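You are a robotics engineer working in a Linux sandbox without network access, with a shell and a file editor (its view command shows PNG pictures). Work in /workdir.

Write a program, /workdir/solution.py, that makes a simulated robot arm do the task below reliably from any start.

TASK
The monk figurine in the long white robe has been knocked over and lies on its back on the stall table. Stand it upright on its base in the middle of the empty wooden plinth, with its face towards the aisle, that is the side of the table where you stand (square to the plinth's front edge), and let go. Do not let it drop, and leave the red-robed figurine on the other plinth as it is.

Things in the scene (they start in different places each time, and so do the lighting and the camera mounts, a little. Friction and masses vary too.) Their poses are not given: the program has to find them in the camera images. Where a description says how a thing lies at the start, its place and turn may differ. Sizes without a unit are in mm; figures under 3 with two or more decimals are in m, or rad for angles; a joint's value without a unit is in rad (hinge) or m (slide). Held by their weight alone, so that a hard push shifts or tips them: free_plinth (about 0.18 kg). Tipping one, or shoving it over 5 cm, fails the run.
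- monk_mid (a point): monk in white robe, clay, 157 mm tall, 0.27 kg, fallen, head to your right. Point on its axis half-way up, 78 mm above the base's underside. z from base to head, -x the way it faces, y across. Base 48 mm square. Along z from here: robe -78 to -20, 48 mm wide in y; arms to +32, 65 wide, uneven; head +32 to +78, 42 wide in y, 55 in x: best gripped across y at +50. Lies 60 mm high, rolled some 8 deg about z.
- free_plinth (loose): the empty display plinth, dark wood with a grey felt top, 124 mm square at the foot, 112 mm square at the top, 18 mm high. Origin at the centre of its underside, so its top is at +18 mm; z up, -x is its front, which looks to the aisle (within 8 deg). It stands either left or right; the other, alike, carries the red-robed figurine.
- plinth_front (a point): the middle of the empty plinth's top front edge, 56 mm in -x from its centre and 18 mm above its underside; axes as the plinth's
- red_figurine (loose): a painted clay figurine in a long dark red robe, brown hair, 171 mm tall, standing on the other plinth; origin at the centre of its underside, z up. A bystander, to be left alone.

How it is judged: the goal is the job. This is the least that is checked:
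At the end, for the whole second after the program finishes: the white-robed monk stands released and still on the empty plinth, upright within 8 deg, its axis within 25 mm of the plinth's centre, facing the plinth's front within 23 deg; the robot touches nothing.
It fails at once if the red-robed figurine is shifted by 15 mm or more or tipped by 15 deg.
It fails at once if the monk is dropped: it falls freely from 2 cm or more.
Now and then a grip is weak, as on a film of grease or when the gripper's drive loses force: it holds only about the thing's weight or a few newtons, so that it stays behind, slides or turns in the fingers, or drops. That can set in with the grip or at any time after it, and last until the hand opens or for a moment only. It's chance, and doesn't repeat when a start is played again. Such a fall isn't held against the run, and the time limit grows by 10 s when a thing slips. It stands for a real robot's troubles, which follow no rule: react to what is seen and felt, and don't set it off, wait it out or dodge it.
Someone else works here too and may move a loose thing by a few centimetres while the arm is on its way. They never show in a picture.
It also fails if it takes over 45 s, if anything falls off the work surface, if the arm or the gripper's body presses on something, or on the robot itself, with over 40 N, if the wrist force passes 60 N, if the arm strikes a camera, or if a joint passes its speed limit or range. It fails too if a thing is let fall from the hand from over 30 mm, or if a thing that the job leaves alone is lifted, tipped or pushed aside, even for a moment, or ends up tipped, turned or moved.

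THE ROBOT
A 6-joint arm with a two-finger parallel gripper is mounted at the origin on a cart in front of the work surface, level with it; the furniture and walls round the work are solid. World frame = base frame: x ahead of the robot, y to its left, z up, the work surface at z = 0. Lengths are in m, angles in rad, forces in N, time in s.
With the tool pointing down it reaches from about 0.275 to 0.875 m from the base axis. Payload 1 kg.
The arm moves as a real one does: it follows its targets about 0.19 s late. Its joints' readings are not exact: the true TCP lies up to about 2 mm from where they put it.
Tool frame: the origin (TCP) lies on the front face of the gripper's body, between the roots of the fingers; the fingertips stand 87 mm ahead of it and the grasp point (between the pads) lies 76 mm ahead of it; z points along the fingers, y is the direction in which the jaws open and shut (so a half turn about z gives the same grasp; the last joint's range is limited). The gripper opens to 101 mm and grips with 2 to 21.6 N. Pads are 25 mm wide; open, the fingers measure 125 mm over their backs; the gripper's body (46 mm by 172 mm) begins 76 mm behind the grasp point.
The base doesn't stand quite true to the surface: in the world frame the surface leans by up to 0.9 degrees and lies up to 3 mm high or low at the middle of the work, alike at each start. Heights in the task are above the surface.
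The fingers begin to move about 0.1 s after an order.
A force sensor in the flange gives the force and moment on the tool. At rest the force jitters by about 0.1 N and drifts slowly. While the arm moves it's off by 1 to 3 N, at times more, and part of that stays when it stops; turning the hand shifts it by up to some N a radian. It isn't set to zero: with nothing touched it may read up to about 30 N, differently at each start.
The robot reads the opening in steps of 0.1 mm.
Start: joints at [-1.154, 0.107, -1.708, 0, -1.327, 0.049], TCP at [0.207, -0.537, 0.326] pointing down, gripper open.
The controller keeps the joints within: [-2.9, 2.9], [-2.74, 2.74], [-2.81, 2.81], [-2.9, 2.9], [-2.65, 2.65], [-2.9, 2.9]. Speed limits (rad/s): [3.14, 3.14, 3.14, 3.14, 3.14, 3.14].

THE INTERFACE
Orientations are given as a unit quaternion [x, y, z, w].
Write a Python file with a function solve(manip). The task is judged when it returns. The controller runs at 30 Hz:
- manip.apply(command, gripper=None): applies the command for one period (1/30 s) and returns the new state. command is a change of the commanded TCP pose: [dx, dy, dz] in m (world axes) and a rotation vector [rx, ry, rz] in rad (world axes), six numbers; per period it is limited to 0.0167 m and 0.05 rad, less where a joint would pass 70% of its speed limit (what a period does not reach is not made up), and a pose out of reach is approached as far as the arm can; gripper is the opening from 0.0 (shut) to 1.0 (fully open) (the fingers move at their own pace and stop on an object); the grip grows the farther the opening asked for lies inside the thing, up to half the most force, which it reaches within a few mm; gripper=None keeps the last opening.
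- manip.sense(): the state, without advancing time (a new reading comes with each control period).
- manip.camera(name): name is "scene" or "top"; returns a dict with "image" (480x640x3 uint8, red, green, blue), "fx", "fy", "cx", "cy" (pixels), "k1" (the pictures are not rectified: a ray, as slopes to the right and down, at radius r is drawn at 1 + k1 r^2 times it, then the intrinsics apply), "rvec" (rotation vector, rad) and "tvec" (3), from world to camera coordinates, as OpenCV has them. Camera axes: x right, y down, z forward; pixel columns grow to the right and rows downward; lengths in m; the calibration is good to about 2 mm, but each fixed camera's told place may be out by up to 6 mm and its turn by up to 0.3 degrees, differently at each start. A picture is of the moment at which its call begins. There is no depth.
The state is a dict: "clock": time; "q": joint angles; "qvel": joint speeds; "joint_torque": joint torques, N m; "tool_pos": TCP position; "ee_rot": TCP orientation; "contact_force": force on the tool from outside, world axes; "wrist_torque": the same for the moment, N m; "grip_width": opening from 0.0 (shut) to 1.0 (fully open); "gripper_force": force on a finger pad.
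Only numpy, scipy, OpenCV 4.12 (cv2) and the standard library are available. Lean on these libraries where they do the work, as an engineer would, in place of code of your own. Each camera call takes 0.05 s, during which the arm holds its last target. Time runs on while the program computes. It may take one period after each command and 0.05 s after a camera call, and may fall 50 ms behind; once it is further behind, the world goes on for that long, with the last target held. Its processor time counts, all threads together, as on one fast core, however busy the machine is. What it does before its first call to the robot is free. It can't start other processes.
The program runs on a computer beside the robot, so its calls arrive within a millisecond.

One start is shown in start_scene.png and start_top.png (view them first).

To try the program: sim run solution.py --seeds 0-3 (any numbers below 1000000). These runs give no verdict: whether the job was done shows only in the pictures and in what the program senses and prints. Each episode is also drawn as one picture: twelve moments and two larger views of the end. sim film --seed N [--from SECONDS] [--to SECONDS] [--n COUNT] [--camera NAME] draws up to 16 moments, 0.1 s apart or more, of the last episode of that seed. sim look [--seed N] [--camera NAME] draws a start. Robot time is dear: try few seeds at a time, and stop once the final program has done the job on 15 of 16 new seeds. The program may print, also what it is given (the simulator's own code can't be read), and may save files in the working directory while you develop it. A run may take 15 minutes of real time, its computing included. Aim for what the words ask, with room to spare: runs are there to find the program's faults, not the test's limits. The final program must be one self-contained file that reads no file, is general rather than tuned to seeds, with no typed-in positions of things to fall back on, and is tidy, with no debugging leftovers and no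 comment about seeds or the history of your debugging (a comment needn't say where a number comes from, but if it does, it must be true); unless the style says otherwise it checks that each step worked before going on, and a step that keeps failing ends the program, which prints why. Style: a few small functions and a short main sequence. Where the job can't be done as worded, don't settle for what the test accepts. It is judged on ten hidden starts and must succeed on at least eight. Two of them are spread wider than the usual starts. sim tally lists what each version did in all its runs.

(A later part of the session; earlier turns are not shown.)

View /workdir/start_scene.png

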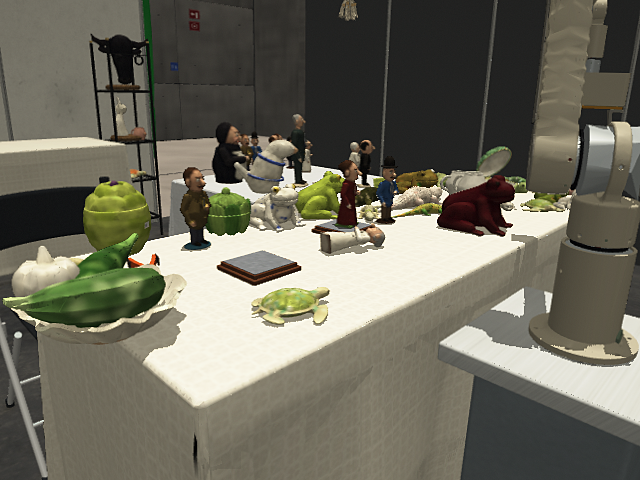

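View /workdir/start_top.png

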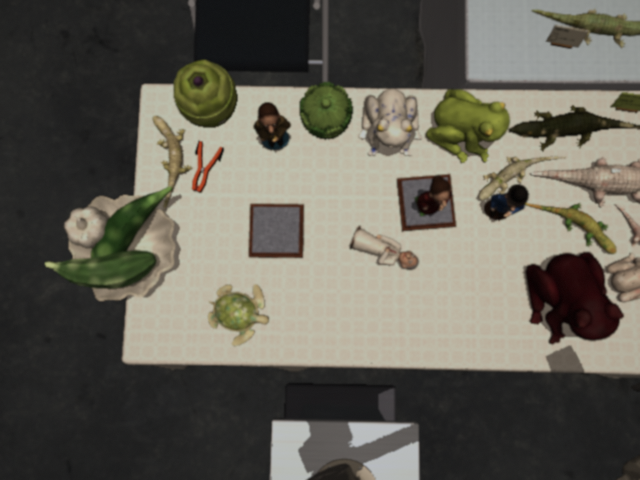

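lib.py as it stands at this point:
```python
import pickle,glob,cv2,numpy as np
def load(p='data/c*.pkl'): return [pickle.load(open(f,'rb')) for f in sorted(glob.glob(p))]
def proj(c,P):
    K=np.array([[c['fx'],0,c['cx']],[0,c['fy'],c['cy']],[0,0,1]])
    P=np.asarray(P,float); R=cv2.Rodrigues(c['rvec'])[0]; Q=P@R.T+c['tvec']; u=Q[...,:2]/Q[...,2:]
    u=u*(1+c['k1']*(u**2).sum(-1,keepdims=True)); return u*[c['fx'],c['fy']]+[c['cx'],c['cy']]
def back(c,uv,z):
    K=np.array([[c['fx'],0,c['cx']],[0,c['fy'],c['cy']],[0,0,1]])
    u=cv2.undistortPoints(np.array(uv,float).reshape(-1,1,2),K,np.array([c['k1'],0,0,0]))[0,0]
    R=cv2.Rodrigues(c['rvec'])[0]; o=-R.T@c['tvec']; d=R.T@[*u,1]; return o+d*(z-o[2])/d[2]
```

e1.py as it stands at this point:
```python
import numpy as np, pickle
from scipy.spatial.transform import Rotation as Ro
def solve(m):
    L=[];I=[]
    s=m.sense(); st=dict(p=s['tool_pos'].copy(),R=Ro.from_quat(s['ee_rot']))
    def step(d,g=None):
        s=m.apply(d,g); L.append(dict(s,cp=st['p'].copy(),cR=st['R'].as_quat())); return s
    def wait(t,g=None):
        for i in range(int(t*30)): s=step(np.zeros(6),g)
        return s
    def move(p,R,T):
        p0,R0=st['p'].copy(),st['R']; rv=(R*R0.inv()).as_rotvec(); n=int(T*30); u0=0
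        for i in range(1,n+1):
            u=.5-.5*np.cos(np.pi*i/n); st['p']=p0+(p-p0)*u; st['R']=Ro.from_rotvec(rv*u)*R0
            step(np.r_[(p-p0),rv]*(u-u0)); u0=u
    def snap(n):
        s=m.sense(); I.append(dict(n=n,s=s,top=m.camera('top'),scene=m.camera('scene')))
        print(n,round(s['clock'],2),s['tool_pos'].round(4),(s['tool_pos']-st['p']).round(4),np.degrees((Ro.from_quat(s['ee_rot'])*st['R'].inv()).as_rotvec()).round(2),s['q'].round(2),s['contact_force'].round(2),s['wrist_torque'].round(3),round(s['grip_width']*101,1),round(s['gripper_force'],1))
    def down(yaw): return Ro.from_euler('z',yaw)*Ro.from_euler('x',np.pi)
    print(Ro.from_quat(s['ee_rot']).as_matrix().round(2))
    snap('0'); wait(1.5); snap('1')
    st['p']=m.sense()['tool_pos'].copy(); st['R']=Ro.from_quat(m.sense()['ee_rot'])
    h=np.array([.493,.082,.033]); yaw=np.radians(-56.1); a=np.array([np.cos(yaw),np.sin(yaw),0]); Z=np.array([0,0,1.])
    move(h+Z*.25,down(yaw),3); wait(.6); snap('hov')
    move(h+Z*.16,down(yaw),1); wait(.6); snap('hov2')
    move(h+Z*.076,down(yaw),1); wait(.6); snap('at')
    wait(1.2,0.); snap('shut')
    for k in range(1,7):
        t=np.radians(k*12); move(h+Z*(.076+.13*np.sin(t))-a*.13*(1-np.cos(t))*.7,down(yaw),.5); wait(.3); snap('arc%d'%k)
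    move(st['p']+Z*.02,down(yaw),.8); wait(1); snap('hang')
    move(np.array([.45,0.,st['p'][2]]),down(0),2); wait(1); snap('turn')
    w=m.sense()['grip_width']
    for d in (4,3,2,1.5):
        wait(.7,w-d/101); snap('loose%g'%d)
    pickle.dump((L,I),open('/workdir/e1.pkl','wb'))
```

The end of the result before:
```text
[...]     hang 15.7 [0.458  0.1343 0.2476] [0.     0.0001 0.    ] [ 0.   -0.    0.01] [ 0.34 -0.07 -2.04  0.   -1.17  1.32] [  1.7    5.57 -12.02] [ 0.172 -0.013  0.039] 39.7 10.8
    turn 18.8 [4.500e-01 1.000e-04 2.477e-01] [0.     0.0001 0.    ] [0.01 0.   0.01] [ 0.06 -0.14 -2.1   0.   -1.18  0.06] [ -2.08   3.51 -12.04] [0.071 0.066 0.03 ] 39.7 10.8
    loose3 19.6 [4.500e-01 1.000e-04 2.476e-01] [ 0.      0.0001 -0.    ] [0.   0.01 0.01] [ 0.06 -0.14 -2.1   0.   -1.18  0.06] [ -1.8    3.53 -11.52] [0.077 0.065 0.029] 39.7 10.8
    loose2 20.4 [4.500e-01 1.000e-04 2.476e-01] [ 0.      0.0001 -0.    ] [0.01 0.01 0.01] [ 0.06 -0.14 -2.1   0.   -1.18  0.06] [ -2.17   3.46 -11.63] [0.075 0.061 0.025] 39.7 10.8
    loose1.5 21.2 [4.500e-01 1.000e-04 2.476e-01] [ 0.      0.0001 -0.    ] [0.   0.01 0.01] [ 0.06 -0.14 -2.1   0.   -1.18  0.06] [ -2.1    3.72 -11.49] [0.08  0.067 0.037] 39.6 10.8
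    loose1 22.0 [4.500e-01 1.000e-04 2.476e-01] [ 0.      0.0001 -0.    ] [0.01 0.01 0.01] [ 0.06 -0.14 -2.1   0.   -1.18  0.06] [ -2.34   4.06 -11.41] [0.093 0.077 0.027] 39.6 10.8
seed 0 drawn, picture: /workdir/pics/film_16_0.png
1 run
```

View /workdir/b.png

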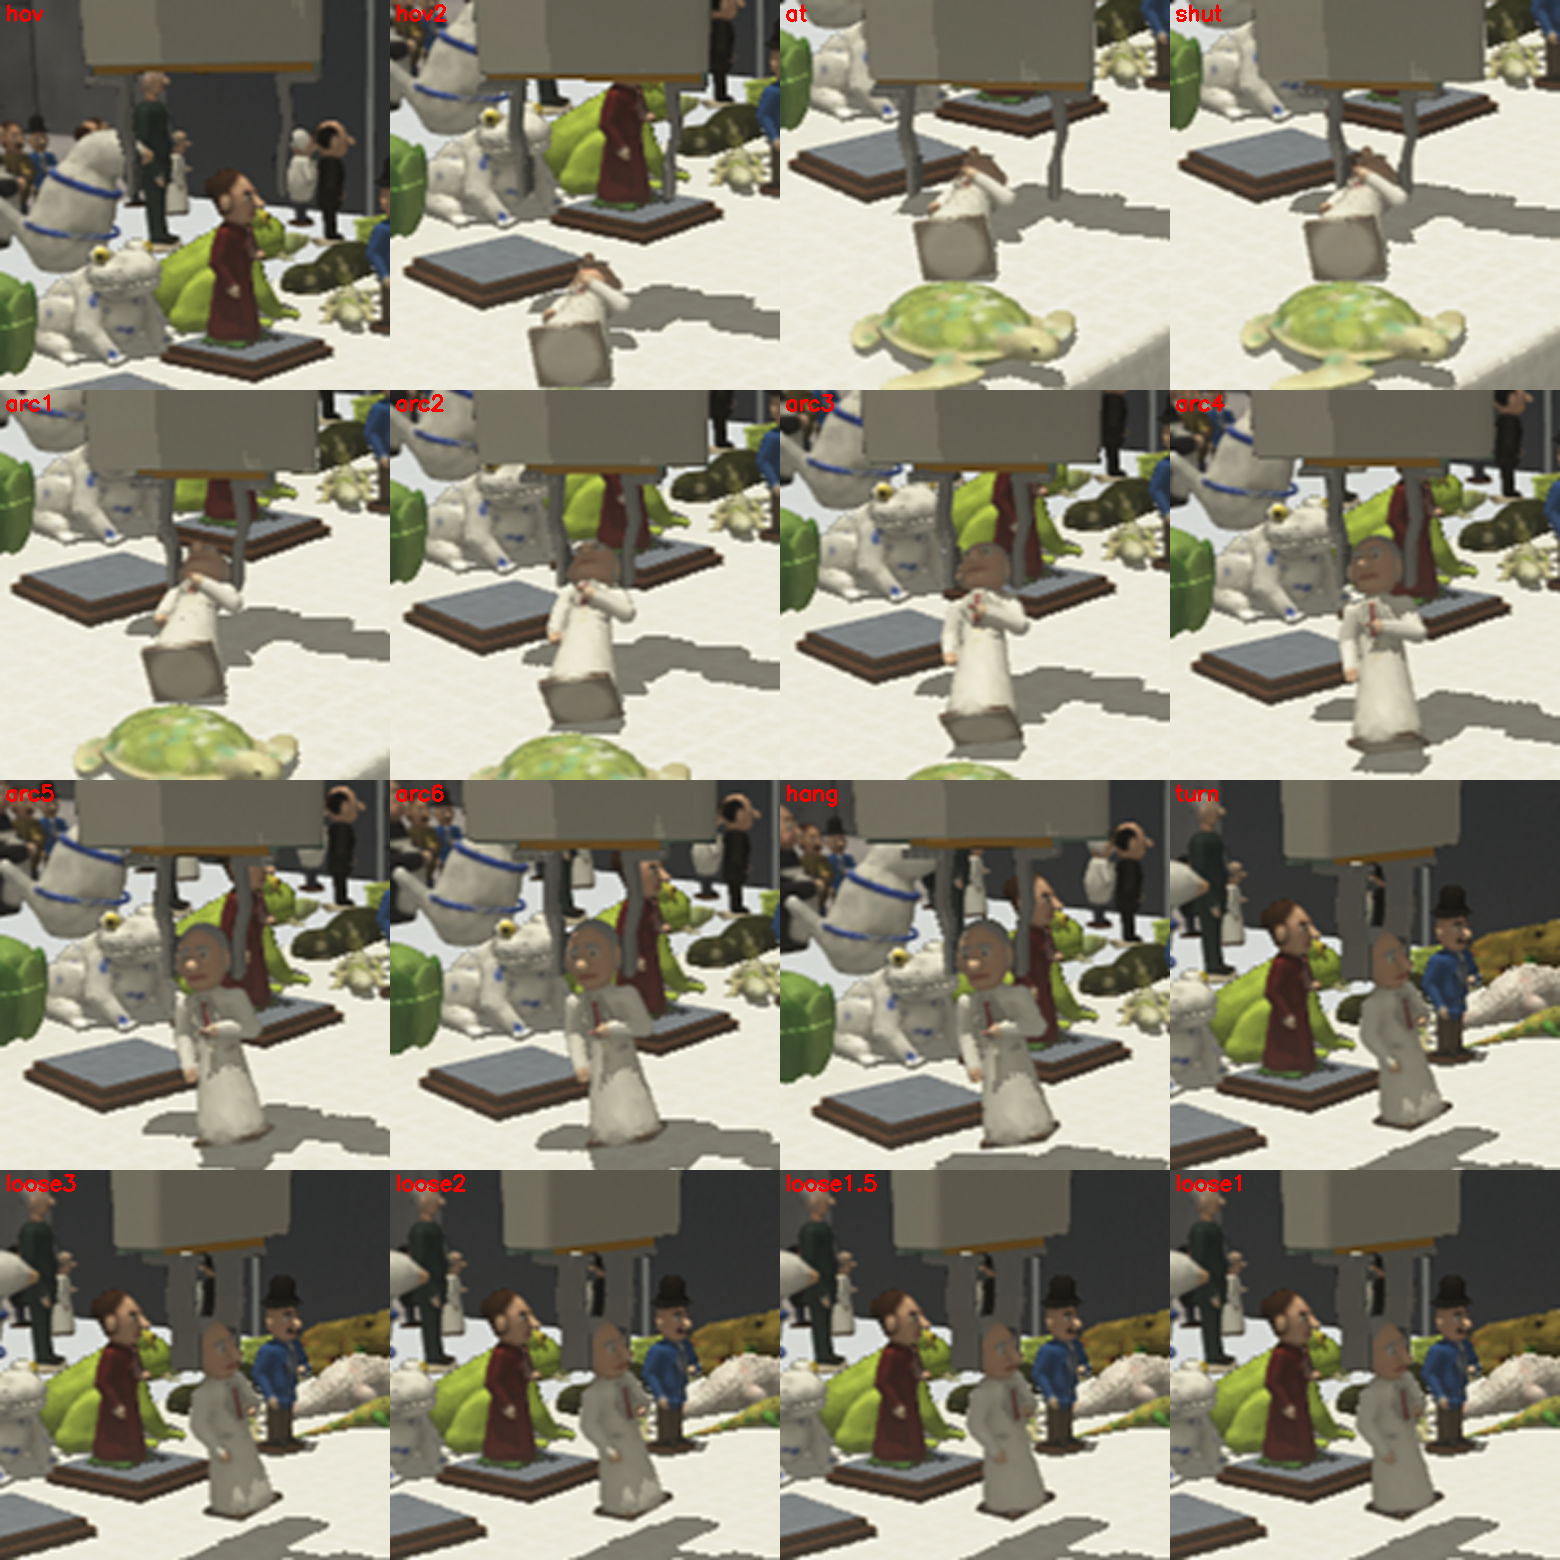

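```bash
cd /workdir; python3 - <<'E'
s=open('e1.py').read()
i=s.index("    for k in range(1,7)")
s=s[:i]+'''    for k in range(1,7):
        t=np.radians(k*12); move(h+Z*(.076+.13*np.sin(t))-a*.13*(1-np.cos(t))*.7,down(yaw),.4)
    move(st['p']+Z*.09,down(yaw),.8)
    move(np.array([.27,.33,.34]),down(np.radians(-100)),2.5); wait(.5)
    for k in range(12):
        move(st['p'],down(np.radians(-100+k*27)),.7); wait(.4); snap('y%d'%(-100+k*27))
    move(np.array([.45,0.0,.3]),down(0),3); wait(.4); snap('h')
    for k in range(6):
        move(st['p']-Z*(.07 if k==0 else .004),down(0),1 if k==0 else .3); wait(.3); snap('d%d'%k)
    wait(1,1.); snap('open')
    move(st['p']+Z*.1,down(0),.8); move(np.array([.25,-.3,.35]),down(0),1.5); wait(.3); snap('away')
    pickle.dump((L,I),open('/workdir/e2.pkl','wb'))
'''
open('e2.py','w').write(s)
E
sim run e2.py --seeds 0
python3 - <<'E'
from lib import *
L,I=pickle.load(open('e2.pkl','rb'))
T=[]
for i in I:
    if i['n'][0]!='y': continue
    c=i['scene']; p=i['s']['tool_pos']; R=cv2.Rodrigues(c['rvec'])[0]; o=-R.T@c['tvec']; d=p-o; d[2]=0; d/=np.linalg.norm(d); r=np.cross(d,[0,0,1])
    u,v=np.meshgrid(np.arange(-.06,.06,.0004),np.arange(.02,-.24,-.0004))
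    im=cv2.remap(c['image'][...,::-1],proj(c,p+u[...,None]*r+v[...,None]*[0,0,1]).astype('f4'),None,cv2.INTER_CUBIC)
    cv2.putText(im,i['n']+' %d'%np.degrees(np.arctan2(d[1],d[0])),(5,20),0,.7,(0,0,255),2);T.append(im)
cv2.imwrite('b.png',np.vstack([np.hstack(T[:6]),np.hstack(T[6:])]))
E
```

View /workdir/b.png

```text
seed 0: ran (42.68 s, 0.07 s of it while the program computed)
  peaks (forces smoothed over 0.04 s; joint_speed as a share of its limit): {'wrist_N': 3.23, 'joint_speed': 0.51}
  printed:
    [[ 0.36 -0.93 -0.01]
     [-0.93 -0.36  0.02]
     [-0.02 -0.   -1.  ]]
    0 0.0 [ 0.2054 -0.5323  0.3125] [0. 0. 0.] [0. 0. 0.] [-1.15  0.12 -1.72  0.   -1.33  0.05] [ 3.22  5.5  -9.17] [ 0.171 -0.025  0.046] 101.0 0.0
    hov 3.7 [0.4944 0.0772 0.2918] [ 0.0014 -0.0048  0.0138] [-1.23 -0.72  0.03] [ 0.22 -0.06 -1.94 -0.03 -1.25  1.21] [ 1.09  5.78 -9.78] [0.207 0.065 0.049] 101.0 0.0
    hov2 5.4 [0.4932 0.0823 0.1883] [0.0002 0.0003 0.0003] [ 0.01 -0.04  0.02] [ 0.22  0.06 -2.03  0.   -1.05  1.2 ] [ 1.34  5.96 -9.78] [0.191 0.041 0.045] 101.0 0.0
    at 7.1 [0.4932 0.0821 0.1043] [0.0002 0.0001 0.0003] [ 0.01 -0.03  0.01] [ 0.22  0.19 -2.07  0.   -0.88  1.2 ] [ 1.29  6.75 -9.54] [0.213 0.04  0.052] 101.0 0.0
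    shut 8.4 [0.4933 0.0822 0.1041] [0.0003 0.0002 0.0001] [ 0.02 -0.04 -0.06] [ 0.22  0.19 -2.07  0.   -0.88  1.2 ] [ 2.67  6.23 -9.74] [ 0.229 -0.104  0.013] 39.9 10.8
    y-100 15.8 [0.27   0.3301 0.34  ] [ 0.      0.0001 -0.    ] [-0.   -0.    0.01] [ 0.95 -0.28 -2.04 -0.   -1.38  2.7 ] [  5.49   3.87 -12.08] [ 0.165 -0.132  0.051] 39.7 10.8
    y-73 17.0 [0.2701 0.3302 0.34  ] [ 0.0001  0.0002 -0.    ] [ 0.   -0.01 -0.11] [ 0.95 -0.27 -2.04 -0.   -1.38  2.23] [  3.71   4.99 -12.01] [ 0.176 -0.066  0.053] 39.7 10.8
    y-46 18.2 [0.2701 0.3302 0.34  ] [0.0001 0.0002 0.    ] [ 0.01 -0.01 -0.1 ] [ 0.95 -0.28 -2.04 -0.   -1.38  1.76] [  1.46   5.67 -11.84] [ 0.168 -0.003  0.037] 39.7 10.8
    y-19 19.4 [0.27   0.3302 0.34  ] [0.     0.0002 0.    ] [ 0.01 -0.   -0.1 ] [ 0.95 -0.28 -2.04  0.   -1.38  1.28] [ -1.73   4.39 -12.38] [0.118 0.079 0.03 ] 39.7 10.8
    y8 20.6 [0.27   0.3302 0.34  ] [-0.      0.0002  0.    ] [ 0.01  0.   -0.1 ] [ 0.95 -0.28 -2.04  0.   -1.38  0.81] [ -1.75   2.15 -11.96] [0.038 0.06  0.019] 39.7 10.8
    y35 21.8 [0.27   0.3302 0.34  ] [-0.      0.0002  0.    ] [ 0.01  0.01 -0.1 ] [ 0.95 -0.28 -2.04  0.   -1.38  0.34] [ -2.63   0.61 -12.41] [-0.01   0.057  0.018] 39.7 10.8
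    y62 23.0 [0.27   0.3302 0.34  ] [-0.      0.0002 -0.    ] [-0.    0.02 -0.1 ] [ 0.95 -0.27 -2.04  0.   -1.38 -0.13] [ -2.25  -2.03 -11.54] [-0.079  0.022  0.024] 39.7 10.8
    y89 24.2 [0.27   0.3302 0.34  ] [-0.      0.0002  0.    ] [-0.01  0.01 -0.1 ] [ 0.95 -0.27 -2.04  0.   -1.38 -0.6 ] [ -0.14  -4.05 -12.23] [-0.12  -0.06   0.037] 39.7 10.8
    y116 25.4 [0.27   0.3301 0.34  ] [0.     0.0001 0.    ] [-0.01  0.   -0.1 ] [ 0.95 -0.27 -2.04 -0.   -1.38 -1.07] [  1.61  -4.88 -12.08] [-0.102 -0.119  0.053] 39.7 10.8
    y143 26.6 [0.27   0.3301 0.34  ] [0.     0.0001 0.    ] [-0.01  0.   -0.1 ] [ 0.95 -0.27 -2.04 -0.   -1.38 -1.54] [  3.22  -5.02 -11.98] [-0.094 -0.158  0.059] 39.7 10.8
    y170 27.8 [0.2701 0.3301 0.34  ] [0.0001 0.0001 0.    ] [-0.01 -0.   -0.1 ] [ 0.95 -0.27 -2.04 -0.   -1.38 -2.01] [  5.54  -2.83 -11.83] [-0.021 -0.199  0.057] 39.7 10.8
    y197 29.0 [0.2701 0.3302 0.34  ] [0.0001 0.0002 0.    ] [-0.   -0.01 -0.1 ] [ 0.95 -0.27 -2.04 -0.   -1.38 -2.49] [  7.34  -0.51 -11.63] [ 0.062 -0.221  0.067] 39.7 10.8
    h 32.5 [-0.101  0.135  0.237] [-0.551  0.135 -0.063] [ 22.71  -0.72 -31.53] [ 2.9  -1.39 -2.81 -0.4  -1.73 -2.89] [ -0.57   6.12 -10.2 ] [-0.394  0.241  0.077] 39.7 10.8
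    d0 33.9 [-0.1323  0.141   0.1973] [-0.5823  0.141  -0.0327] [ 22.2   -2.42 -30.74] [ 2.9  -1.14 -2.81 -0.38 -1.53 -2.81] [-0.03  4.95 -9.72] [-0.374  0.246  0.066] 39.7 10.8
    d1 34.6 [-0.1341  0.1414  0.1944] [-0.5841  0.1414 -0.0316] [ 22.18  -2.44 -31.06] [ 2.9  -1.12 -2.81 -0.38 -1.52 -2.8 ] [ 0.03  4.98 -9.83] [-0.378  0.244  0.056] 39.7 10.8
    d2 35.3 [-0.1358  0.1417  0.1916] [-0.5858  0.1417 -0.0304] [ 22.16  -2.51 -31.09] [ 2.9  -1.11 -2.81 -0.38 -1.5  -2.8 ] [ -0.36   5.38 -10.53] [-0.392  0.261  0.067] 39.7 10.8
    d3 36.0 [-0.1375  0.142   0.1887] [-0.5875  0.142  -0.0293] [ 22.13  -2.58 -31.1 ] [ 2.9  -1.09 -2.81 -0.38 -1.49 -2.79] [-0.93  4.98 -9.5 ] [-0.373  0.27   0.077] 39.7 10.8
    d4 36.7 [-0.1392  0.1423  0.1857] [-0.5892  0.1423 -0.0283] [ 22.11  -2.66 -31.12] [ 2.9  -1.08 -2.81 -0.38 -1.48 -2.78] [-0.88  5.46 -9.81] [-0.373  0.276  0.084] 39.7 10.8
    d5 37.4 [-0.1408  0.1426  0.1828] [-0.5908  0.1426 -0.0272] [ 22.08  -2.72 -31.13] [ 2.9  -1.06 -2.81 -0.38 -1.46 -2.78] [-0.07  4.73 -9.81] [-0.388  0.253  0.056] 39.7 10.8
    open 38.5 [-0.1408  0.1431  0.1831] [-0.5908  0.1431 -0.0269] [ 22.25  -2.7  -31.12] [ 2.9  -1.06 -2.81 -0.38 -1.46 -2.78] [-0.13  4.76 -7.72] [-0.209  0.203  0.061] 101.0 0.0
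    away 41.2 [-0.2691  0.132   0.3265] [-0.5191  0.432  -0.0235] [  9.94  -3.29 -31.82] [ 2.9  -0.62 -2.31 -0.17 -1.51 -2.81] [ 0.29  5.79 -9.51] [-0.007  0.162  0.055] 101.0 0.0
seed 0 drawn, picture: /workdir/pics/film_17_0.png
1 run
```

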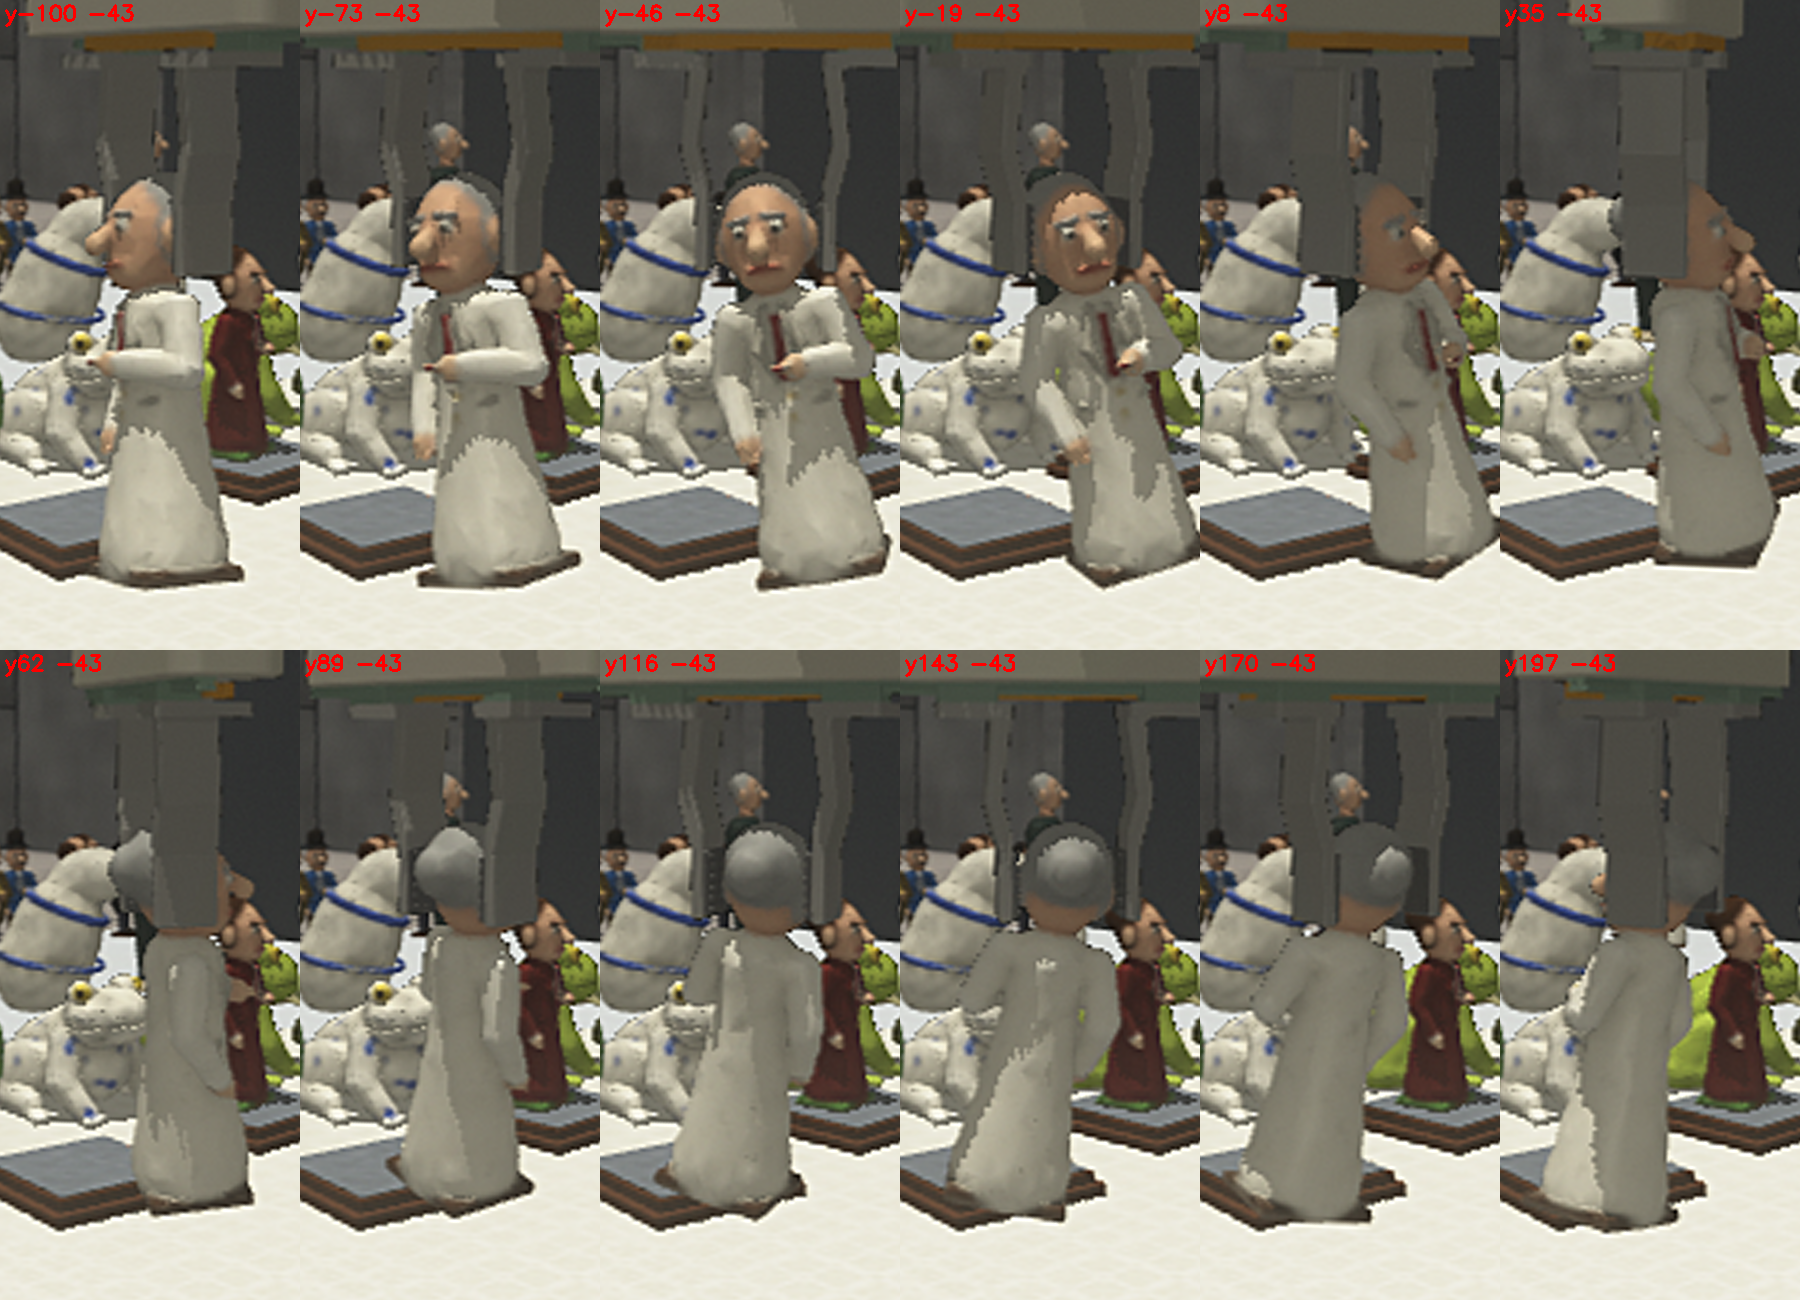

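```bash
cd /workdir; cat > vis.py <<'E'
import cv2, numpy as np
from scipy.spatial.transform import Rotation as Rot
cv2.setNumThreads(1)
UP=np.array([0,0,1.])
ROBE,SKIN,HAIR,WOOD,FELT,RED=(1.,1.,.97),(.95,.66,.5),(.55,.55,.55),(.3,.18,.13),(.55,.55,.58),(.3,.06,.06)
MONK_PARTS=[
 (ROBE,(0,0,5),23.5,(0,0,70),15.5),
 (ROBE,(0,5,70),14,(0,8,98),12),
 (ROBE,(0,-5,70),14,(0,-8,98),12),
 (ROBE,(0,20,102),7,(2,27,76),6.5),
 (ROBE,(2,27,76),6.5,(-8,24,56),4.5),
 (SKIN,(-9,24,52),4,(-10,24,49),3.5),
 (ROBE,(0,-20,103),7,(0,-29,79),7),
 (ROBE,(0,-29,79),7,(-22,-4,79),4.5),
 (SKIN,(-25,0,80),3.5,(-27,3,80),3),
 (RED,(-16,4,82),2,(-13,4,100),2),
 (SKIN,(-4,0,124),14,(-2,0,136),18),
 (SKIN,(-20,1,132),3,(-26,1,128),4),
 (SKIN,(0,-16,132),4.5,(0,16,132),4.5),
 (HAIR,(1,0,139),18,(17,0,138),10),
]
def limb(colour,a,ra,b,rb,gap=1.3):
    a,b=np.array(a,float),np.array(b,float); length=np.linalg.norm(b-a)
    R=Rot.align_vectors([b-a],[UP])[0]
    arc=lambda r:np.linspace(0,np.pi/2,int(r*np.pi/2/gap)+2)
    t=np.linspace(0,1,int(length/gap)+2)
    rings=np.vstack([np.c_[-ra*np.cos(arc(ra)),ra*np.sin(arc(ra)),-np.cos(arc(ra))],np.c_[t*length,ra+t*(rb-ra),0*t+(ra-rb)/length],np.c_[length+rb*np.cos(arc(rb)),rb*np.sin(arc(rb)),np.cos(arc(rb))]])
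    out=[]
    for z,r,nz in rings:
        w=np.linspace(0,2*np.pi,int(2*np.pi*r/gap)+1,endpoint=False); s=np.sqrt(max(0,1-nz*nz))
        out.append(np.c_[r*np.cos(w),r*np.sin(w),0*w+z,s*np.cos(w),s*np.sin(w),0*w+nz])
    o=np.vstack(out); p=a+R.apply(o[:,:3]); k=p[:,2]>0
    return np.c_[p/1000,R.apply(o[:,3:]),np.tile(colour,(len(o),1))][k]
def slab(colour,side,z0,z1,gap=1.3):
    lo,hi=np.array([-side/2,-side/2,z0]),np.array([side/2,side/2,z1])
    out=[]
    for ax in range(3):
        for end,sg in ((lo,-1),(hi,1)):
            g=[[end[i]] if i==ax else np.linspace(lo[i],hi[i],int((hi[i]-lo[i])/gap)+2) for i in range(3)]
            p=np.stack(np.meshgrid(*g),-1).reshape(-1,3)
            out.append(np.c_[p/1000,np.tile(np.r_[np.eye(3)[ax]*sg,colour],(len(p),1))])
    return np.vstack(out)
def monk(parts=MONK_PARTS):
    return np.vstack([limb(*p) for p in parts]+[slab(WOOD,47,0,3.5),slab((.6,.55,.5),38,-.5,0)]).astype('f4')
MONK=monk()
PLINTH=np.vstack([slab(WOOD,124,0,9),slab(WOOD,112,9,16),slab(FELT,104,17,18)]).astype('f4')
def features(rgb):
    r,g,b=cv2.split(rgb); grey=(r+g)/2; red=np.maximum(r-g,0)/(grey+.3)
    band=lambda im,s:cv2.GaussianBlur(im,(0,0),.8)-cv2.GaussianBlur(im,(0,0),s)
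    return cv2.merge([band(grey,2.5),1.5*band(red,5)])
class View:
    def __init__(s,shot):
        s.R=cv2.Rodrigues(np.asarray(shot['rvec'],float))[0]; s.eye=-s.R.T@shot['tvec']
        s.f=np.array([shot['fx'],shot['fy']]); s.c=np.array([shot['cx'],shot['cy']]); s.k1=shot['k1']
        u,v=s.project(np.mgrid[.3:.65:.02,-.25:.25:.02,0:1].reshape(3,-1).T).astype(int).T
        s.rgb=(shot['image']/np.median(shot['image'][v,u],0)).astype('f4')
        s.feat=features(s.rgb); s.energy=(s.feat**2).sum(2)
    def project(s,p):
        q=(p-s.eye)@s.R.T; xy=q[...,:2]/q[...,2:]
        return xy*(1+s.k1*(xy[...,:1]**2+xy[...,1:]**2))*s.f+s.c
    def render(s,model,pos,R):
        m=model[model[:,3:6]@(R.T@(s.eye-pos)).astype('f4')>0]
        p=m[:,:3]@R.T+pos; look=(s.eye-pos)/np.linalg.norm(s.eye-pos)
        order=np.argsort(p@look); m=m[order]
        px=np.rint(s.project(p[order])).astype(int); corner=px.min(0)-6; w,h=px.max(0)-corner+7
        u,v=(px-corner).T
        im=np.ones((h,w,3),'f4'); mask=np.zeros((h,w),'f4')
        shade=.35+.45*np.maximum(m[:,3:6]@R[2],0)+.25*(m[:,3:6]@(R.T@look))
        im[v,u]=m[:,6:]*shade[:,None]; mask[v,u]=1
        return im,mask,corner
    def match(s,model,pos,R,reach):
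        im,mask,corner=s.render(model,pos,R)
        mask=cv2.dilate(mask,np.ones((5,5))); t=features(cv2.GaussianBlur(im,(0,0),.7))*mask[...,None]
        lo=np.maximum(corner-reach,0); hi=corner+mask.shape[::-1]+reach
        win=np.s_[lo[1]:hi[1],lo[0]:hi[0]]
        if min(np.subtract(s.energy[win].shape,mask.shape))<0: return -1,np.zeros(2)
        own=(t**2).sum()
        fit=cv2.matchTemplate(s.feat[win],t,cv2.TM_CCORR)/np.sqrt(own*(cv2.matchTemplate(s.energy[win],mask,cv2.TM_CCORR)+.2*own))
        _,score,_,at=cv2.minMaxLoc(fit)
        return score,lo+at-corner
    def slide(s,p,shift):
        J=np.array([s.project(p+d)-s.project(p) for d in np.eye(3)[:2]*1e-3]).T*1e3
        return np.r_[np.linalg.solve(J,shift),0]
def lying(heading,roll):
    return Rot.from_euler('zyz',[roll,np.pi/2,heading]).as_matrix()
E
cat > t1.py <<'E'
from lib import *; from vis import *; import time
D=load(); G=pickle.load(open('gt.pkl','rb')); O=[]
for d,(h,a) in zip(D,G):
    T,S=View(d['top']),View(d['scene']); hd=np.arctan2(a[1],a[0]); row=[]
    t0=time.time()
    best=max(((T.match(MONK,(p:=np.r_[(h-a*.132)[:2],.026]),(R:=lying(hd+dh,r)),8),dh,r,p,R) for dh in np.radians(np.arange(-6,7,2)) for r in np.radians([-16,-8,0,8,16])),key=lambda x:x[0][0])
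    (sc,sh),dh,r,p,R=best; p=p+T.slide(p,sh)
    s2,sh2=S.match(MONK,p,R,10)
    print(round(sc,2),np.degrees([dh,r]).round(),round(s2,2),sh2,(time.time()-t0)/35)
    for V,shf in ((T,0),(S,sh2)):
        im,mask,c=V.render(MONK,p,R); c=c+shf; o=np.ones((130,90,3),'f4'); hh,ww=np.minimum(im.shape[:2],(65,90))
        o[:hh,:ww]=im[:hh,:ww]; o[65:65+hh,:ww]=V.rgb[c[1]:c[1]+hh,c[0]:c[0]+ww]; row.append(o)
    O.append(np.hstack(row))
cv2.imwrite('a.png',cv2.resize(np.vstack([np.hstack(O[i:i+3]) for i in range(0,12,3)])[...,::-1]*220,None,fx=3,fy=3,interpolation=cv2.INTER_CUBIC))
E
OMP_NUM_THREADS=1 python3 t1.py
```

View /workdir/a.png

```text
0.54 [ 2. -8.] 0.43 [5 2] 0.004939379010881696
0.53 [ 0. -8.] 0.36 [0 1] 0.004564230782645089
0.44 [0. 0.] 0.39 [2 5] 0.003972482681274414
0.55 [ 0. -8.] 0.39 [-3 -1] 0.0040753296443394255
0.54 [0. 0.] 0.4 [-2 -1] 0.0041701521192278185
0.59 [0. 0.] 0.42 [-3 -1] 0.00408909661429269
0.53 [ 0. -8.] 0.43 [-2 -2] 0.004344095502580915
0.55 [0. 0.] 0.43 [2 3] 0.0045950276511056085
0.55 [ 0. -8.] 0.36 [-2 -3] 0.004241439274379186
0.53 [0. 0.] 0.38 [4 1] 0.004705742427280971
0.54 [0. 0.] 0.37 [ 1 -1] 0.004463154929024832
0.5 [0. 0.] 0.28 [-3  0] 0.004300880432128906
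[ WARN:0@2.606] global loadsave.cpp:1063 imwrite_ Unsupported depth image for selected encoder is fallbacked to CV_8U.
```

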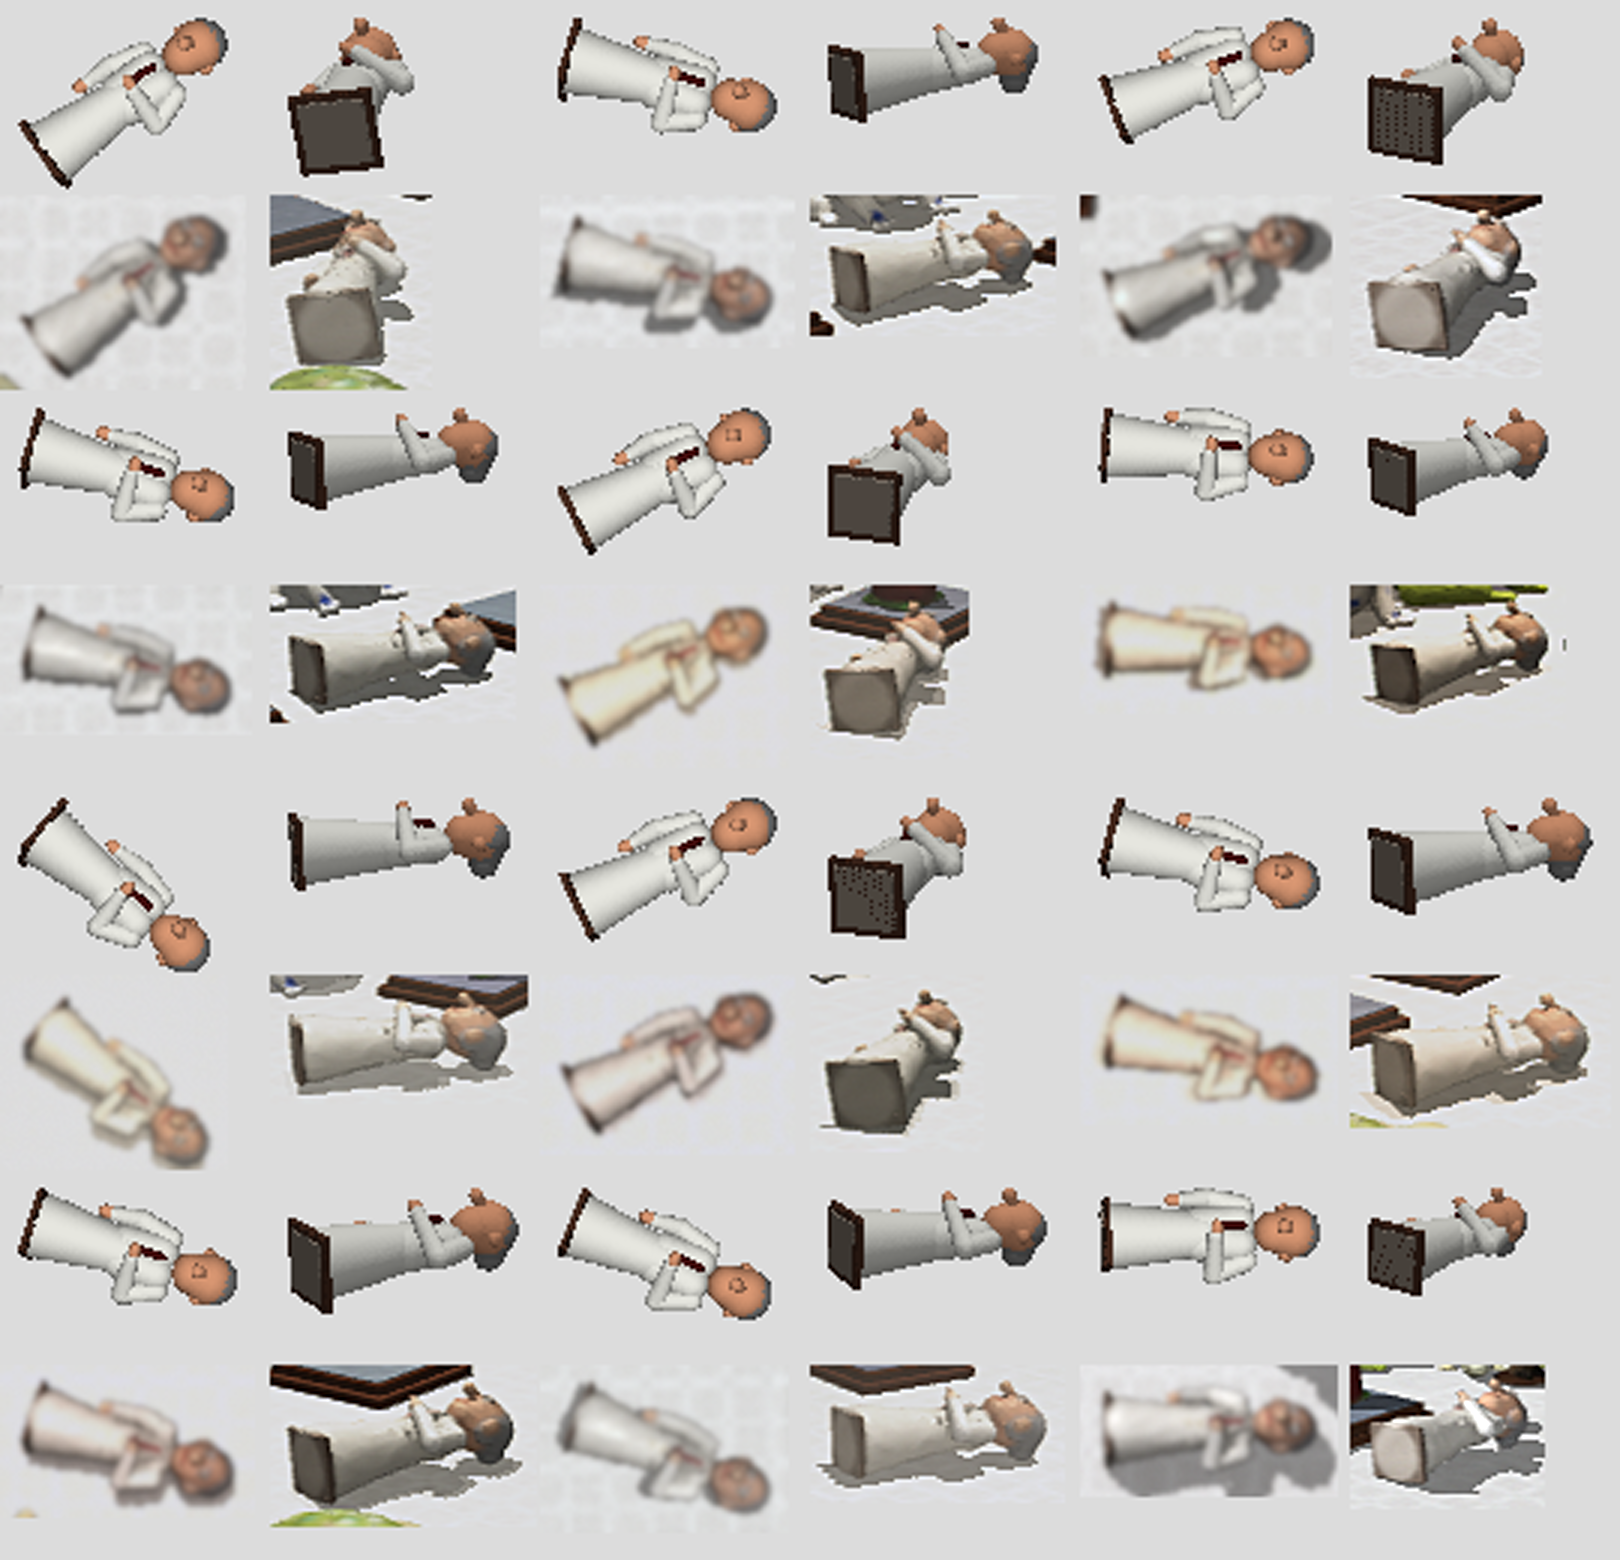

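```bash
cd /workdir; cat > fit.py <<'E'
from lib import *; import vis; from vis import *; import time, copy
from multiprocessing import Pool
D=load(); G=pickle.load(open('gt.pkl','rb')); L,I=pickle.load(open('e2.pkl','rb'))
LY=[(View(d['top']),View(d['scene'])) for d in D]
HG=[(View(i['scene']),i['s']) for i in I if i['n'][0]=='y']
def model(parts,e):
    return np.vstack([limb(*p) for p in parts]+[slab(WOOD,e[0],0,e[1]),slab((.85,.8,.75),e[2],-.5,0)]).astype('f4')
def hangpose(s,x):
    R=Rot.from_quat(s['ee_rot']).as_matrix()@np.diag([1,-1,-1])@Rot.from_euler('zxy',x,degrees=True).as_matrix()
    return s['tool_pos']-UP*.076-R@[0,0,.132],R
def lypose(i,x):
    h,a=G[i]; return np.r_[(h-a*.132)[:2],.026],lying(np.arctan2(a[1],a[0])+np.radians(x[0]),np.radians(x[1]))
def sl(M,i,x): return sum(V.match(M,*lypose(i,x),7)[0] for V in LY[i])
def sh(M,x): return sum(V.match(M,*hangpose(s,x),10)[0] for V,s in HG)
def climb(f,x,steps):
    x=np.array(x,float); b=f(x)
    for st in steps:
        for k in range(len(x)):
            for sg in (1,-1):
                y=x.copy(); y[k]+=sg*st; v=f(y)
                if v>b: x,b=y,v;break
    return x,b
def total(a):
    parts,e,XL,XH=a; M=model(parts,e); return sum(sl(M,i,XL[i]) for i in range(12))+1.5*sh(M,XH)
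if __name__=='__main__':
  parts=[[c,list(a),ra,list(b),rb] for c,a,ra,b,rb in MONK_PARTS]; e=[47,3,42]
  XL=[[0,-6]]*12; XH=[0,-9,0]
  with Pool(4) as P:
    for it in range(4):
        M=model(parts,e)
        XL=[climb(lambda x:sl(M,i,x),XL[i],(2,1,1))[0] for i in range(12)]; XH,b=climb(lambda x:sh(M,x),XH,(4,4,2,2,1,1))
        cur=total((parts,e,XL,XH)); print(it,cur,XH,b/12,np.mean(XL,0),flush=True)
        keys=[(i,j,k) for i in range(len(parts)) for j,k in [(1,0),(1,1),(1,2),(2,None),(3,0),(3,1),(3,2),(4,None)]]+[(-1,k,None) for k in range(3)]
        for i,j,k in keys:
            C=[]
            for d in (-2,-1,1,2):
                p,ee=copy.deepcopy(parts),list(e)
                if i<0: ee[j]=max(1,ee[j]+d)
                elif k is None: p[i][j]=max(1.5,p[i][j]+d/2)
                else: p[i][j][k]+=d+0
                if i>=0 and (np.allclose(p[i][1],p[i][3])): p[i][3][2]+=1
                C.append((p,ee,XL,XH))
            r=P.map(total,C); m=int(np.argmax(r))
            if r[m]>cur+.012: cur=r[m]; parts,e=C[m][:2]
        print(cur,e); [print(p) for p in parts]
  M=model(parts,e); print([ (V.match(M,*hangpose(s,XH),10)) for V,s in HG])
E
time OMP_NUM_THREADS=1 OPENBLAS_NUM_THREADS=1 python3 fit.py
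```

```text
0 16.12376046180725 [-4. -9.  4.] 0.25869318346182507 [ 0.91666667 -6.41666667]
18.609887823462486 [47, 4, 43]
[(1.0, 1.0, 0.97), [-2, 0, 7], 24.0, [0, 0, 70], 16.5]
[(1.0, 1.0, 0.97), [0, 4, 72], 14, [-2, 6, 98], 13.0]
[(1.0, 1.0, 0.97), [0, -3, 70], 13.0, [0, -8, 98], 12]
[(1.0, 1.0, 0.97), [0, 20, 100], 7, [2, 27, 76], 6.5]
[(1.0, 1.0, 0.97), [2, 27, 76], 6.5, [-8, 26, 56], 5.5]
[(0.95, 0.66, 0.5), [-9, 24, 52], 4, [-10, 22, 49], 3.5]
[(1.0, 1.0, 0.97), [-2, -18, 101], 7, [0, -27, 78], 7]
[(1.0, 1.0, 0.97), [-2, -27, 79], 8.0, [-22, -4, 81], 4.5]
[(0.95, 0.66, 0.5), [-25, 0, 80], 3.5, [-25, 1, 80], 3]
[(0.3, 0.06, 0.06), [-14, 2, 80], 1.5, [-13, 3, 100], 2]
[(0.95, 0.66, 0.5), [-5, 1, 122], 15.0, [-2, 1, 136], 17.5]
[(0.95, 0.66, 0.5), [-20, 1, 132], 2.0, [-26, 1, 126], 4]
[(0.95, 0.66, 0.5), [-2, -14, 130], 5.5, [0, 16, 131], 4.5]
[(0.55, 0.55, 0.55), [2, 0, 138], 18, [17, 0, 138], 10]
1 18.85860914736986 [-5. -9.  4.] 0.30019520098964375 [ 0.41666667 -6.66666667]
19.350241988897324 [47, 4, 45]
[(1.0, 1.0, 0.97), [-2, 0, 7], 24.0, [0, 0, 70], 16.5]
[(1.0, 1.0, 0.97), [0, 4, 72], 14, [-2, 4, 97], 13.0]
[(1.0, 1.0, 0.97), [0, -2, 70], 13.0, [-2, -8, 98], 11.5]
[(1.0, 1.0, 0.97), [0, 20, 100], 7, [2, 27, 76], 6.5]
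[(1.0, 1.0, 0.97), [2, 27, 76], 6.5, [-8, 26, 56], 5.5]
[(0.95, 0.66, 0.5), [-9, 24, 52], 4, [-10, 20, 49], 3.5]
[(1.0, 1.0, 0.97), [-4, -16, 101], 7, [0, -27, 78], 7]
[(1.0, 1.0, 0.97), [-2, -27, 79], 8.0, [-22, -4, 81], 4.5]
[(0.95, 0.66, 0.5), [-25, 0, 80], 3.5, [-25, 1, 80], 3]
[(0.3, 0.06, 0.06), [-14, 2, 80], 1.5, [-13, 3, 100], 2]
[(0.95, 0.66, 0.5), [-5, 1, 121], 15.0, [-2, 1, 135], 17.5]
[(0.95, 0.66, 0.5), [-20, 1, 132], 2.0, [-26, 1, 126], 4]
[(0.95, 0.66, 0.5), [-4, -14, 129], 5.5, [0, 16, 131], 4.5]
[(0.55, 0.55, 0.55), [2, 0, 137], 18, [17, 0, 138], 10]
2 19.371779173612595 [-5. -9.  4.] 0.30492130915323895 [ 0.25       -6.16666667]
19.538197107613087 [47, 4, 47]
[(1.0, 1.0, 0.97), [-2, 0, 7], 24.0, [0, 0, 70], 16.5]
[(1.0, 1.0, 0.97), [0, 4, 72], 14, [-2, 4, 97], 13.0]
[(1.0, 1.0, 0.97), [0, -2, 70], 13.0, [-2, -8, 98], 11.5]
[(1.0, 1.0, 0.97), [0, 20, 100], 7, [2, 26, 76], 6.5]
[(1.0, 1.0, 0.97), [2, 27, 76], 6.5, [-9, 26, 56], 5.5]
[(0.95, 0.66, 0.5), [-9, 24, 52], 4, [-10, 20, 49], 3.5]
[(1.0, 1.0, 0.97), [-4, -16, 101], 7, [0, -27, 78], 7]
[(1.0, 1.0, 0.97), [-2, -27, 79], 8.0, [-22, -4, 81], 4.5]
[(0.95, 0.66, 0.5), [-25, 0, 80], 3.5, [-25, 1, 80], 3]
[(0.3, 0.06, 0.06), [-14, 2, 80], 1.5, [-13, 3, 100], 2]
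[(0.95, 0.66, 0.5), [-5, 1, 121], 15.0, [-2, 1, 135], 17.5]
[(0.95, 0.66, 0.5), [-20, 1, 132], 2.0, [-26, 1, 126], 4]
[(0.95, 0.66, 0.5), [-4, -14, 129], 5.5, [0, 16, 131], 4.5]
[(0.55, 0.55, 0.55), [2, 0, 137], 18, [17, 0, 138], 10]
3 19.577784456312656 [-5. -9.  4.] 0.3040379372735818 [ 0.16666667 -6.5       ]
19.577784456312656 [47, 4, 47]
[(1.0, 1.0, 0.97), [-2, 0, 7], 24.0, [0, 0, 70], 16.5]
[(1.0, 1.0, 0.97), [0, 4, 72], 14, [-2, 4, 97], 13.0]
[(1.0, 1.0, 0.97), [0, -2, 70], 13.0, [-2, -8, 98], 11.5]
[(1.0, 1.0, 0.97), [0, 20, 100], 7, [2, 26, 76], 6.5]
[(1.0, 1.0, 0.97), [2, 27, 76], 6.5, [-9, 26, 56], 5.5]
[(0.95, 0.66, 0.5), [-9, 24, 52], 4, [-10, 20, 49], 3.5]
[(1.0, 1.0, 0.97), [-4, -16, 101], 7, [0, -27, 78], 7]
[(1.0, 1.0, 0.97), [-2, -27, 79], 8.0, [-22, -4, 81], 4.5]
[(0.95, 0.66, 0.5), [-25, 0, 80], 3.5, [-25, 1, 80], 3]
[(0.3, 0.06, 0.06), [-14, 2, 80], 1.5, [-13, 3, 100], 2]
[(0.95, 0.66, 0.5), [-5, 1, 121], 15.0, [-2, 1, 135], 17.5]
[(0.95, 0.66, 0.5), [-20, 1, 132], 2.0, [-26, 1, 126], 4]
[(0.95, 0.66, 0.5), [-4, -14, 129], 5.5, [0, 16, 131], 4.5]
[(0.55, 0.55, 0.55), [2, 0, 137], 18, [17, 0, 138], 10]
[(0.4199768006801605, array([ 1, -3])), (0.40293192863464355, array([ 4, -3])), (0.3858489394187927, array([ 7, -3])), (0.4001048505306244, array([10, -4])), (0.3577410578727722, array([10, -4])), (0.2739015519618988, array([ 9, -5])), (0.22318898141384125, array([ 8, -5])), (0.23356980085372925, array([ 5, -5])), (0.2320069670677185, array([ 4, -5])), (0.22017502784729004, array([ 2, -5])), (0.2366616129875183, array([ 1, -5])), (0.2623477280139923, array([-5, -4]))]

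real	1m53.660s
user	6m21.922s
sys	0m0.932s
```

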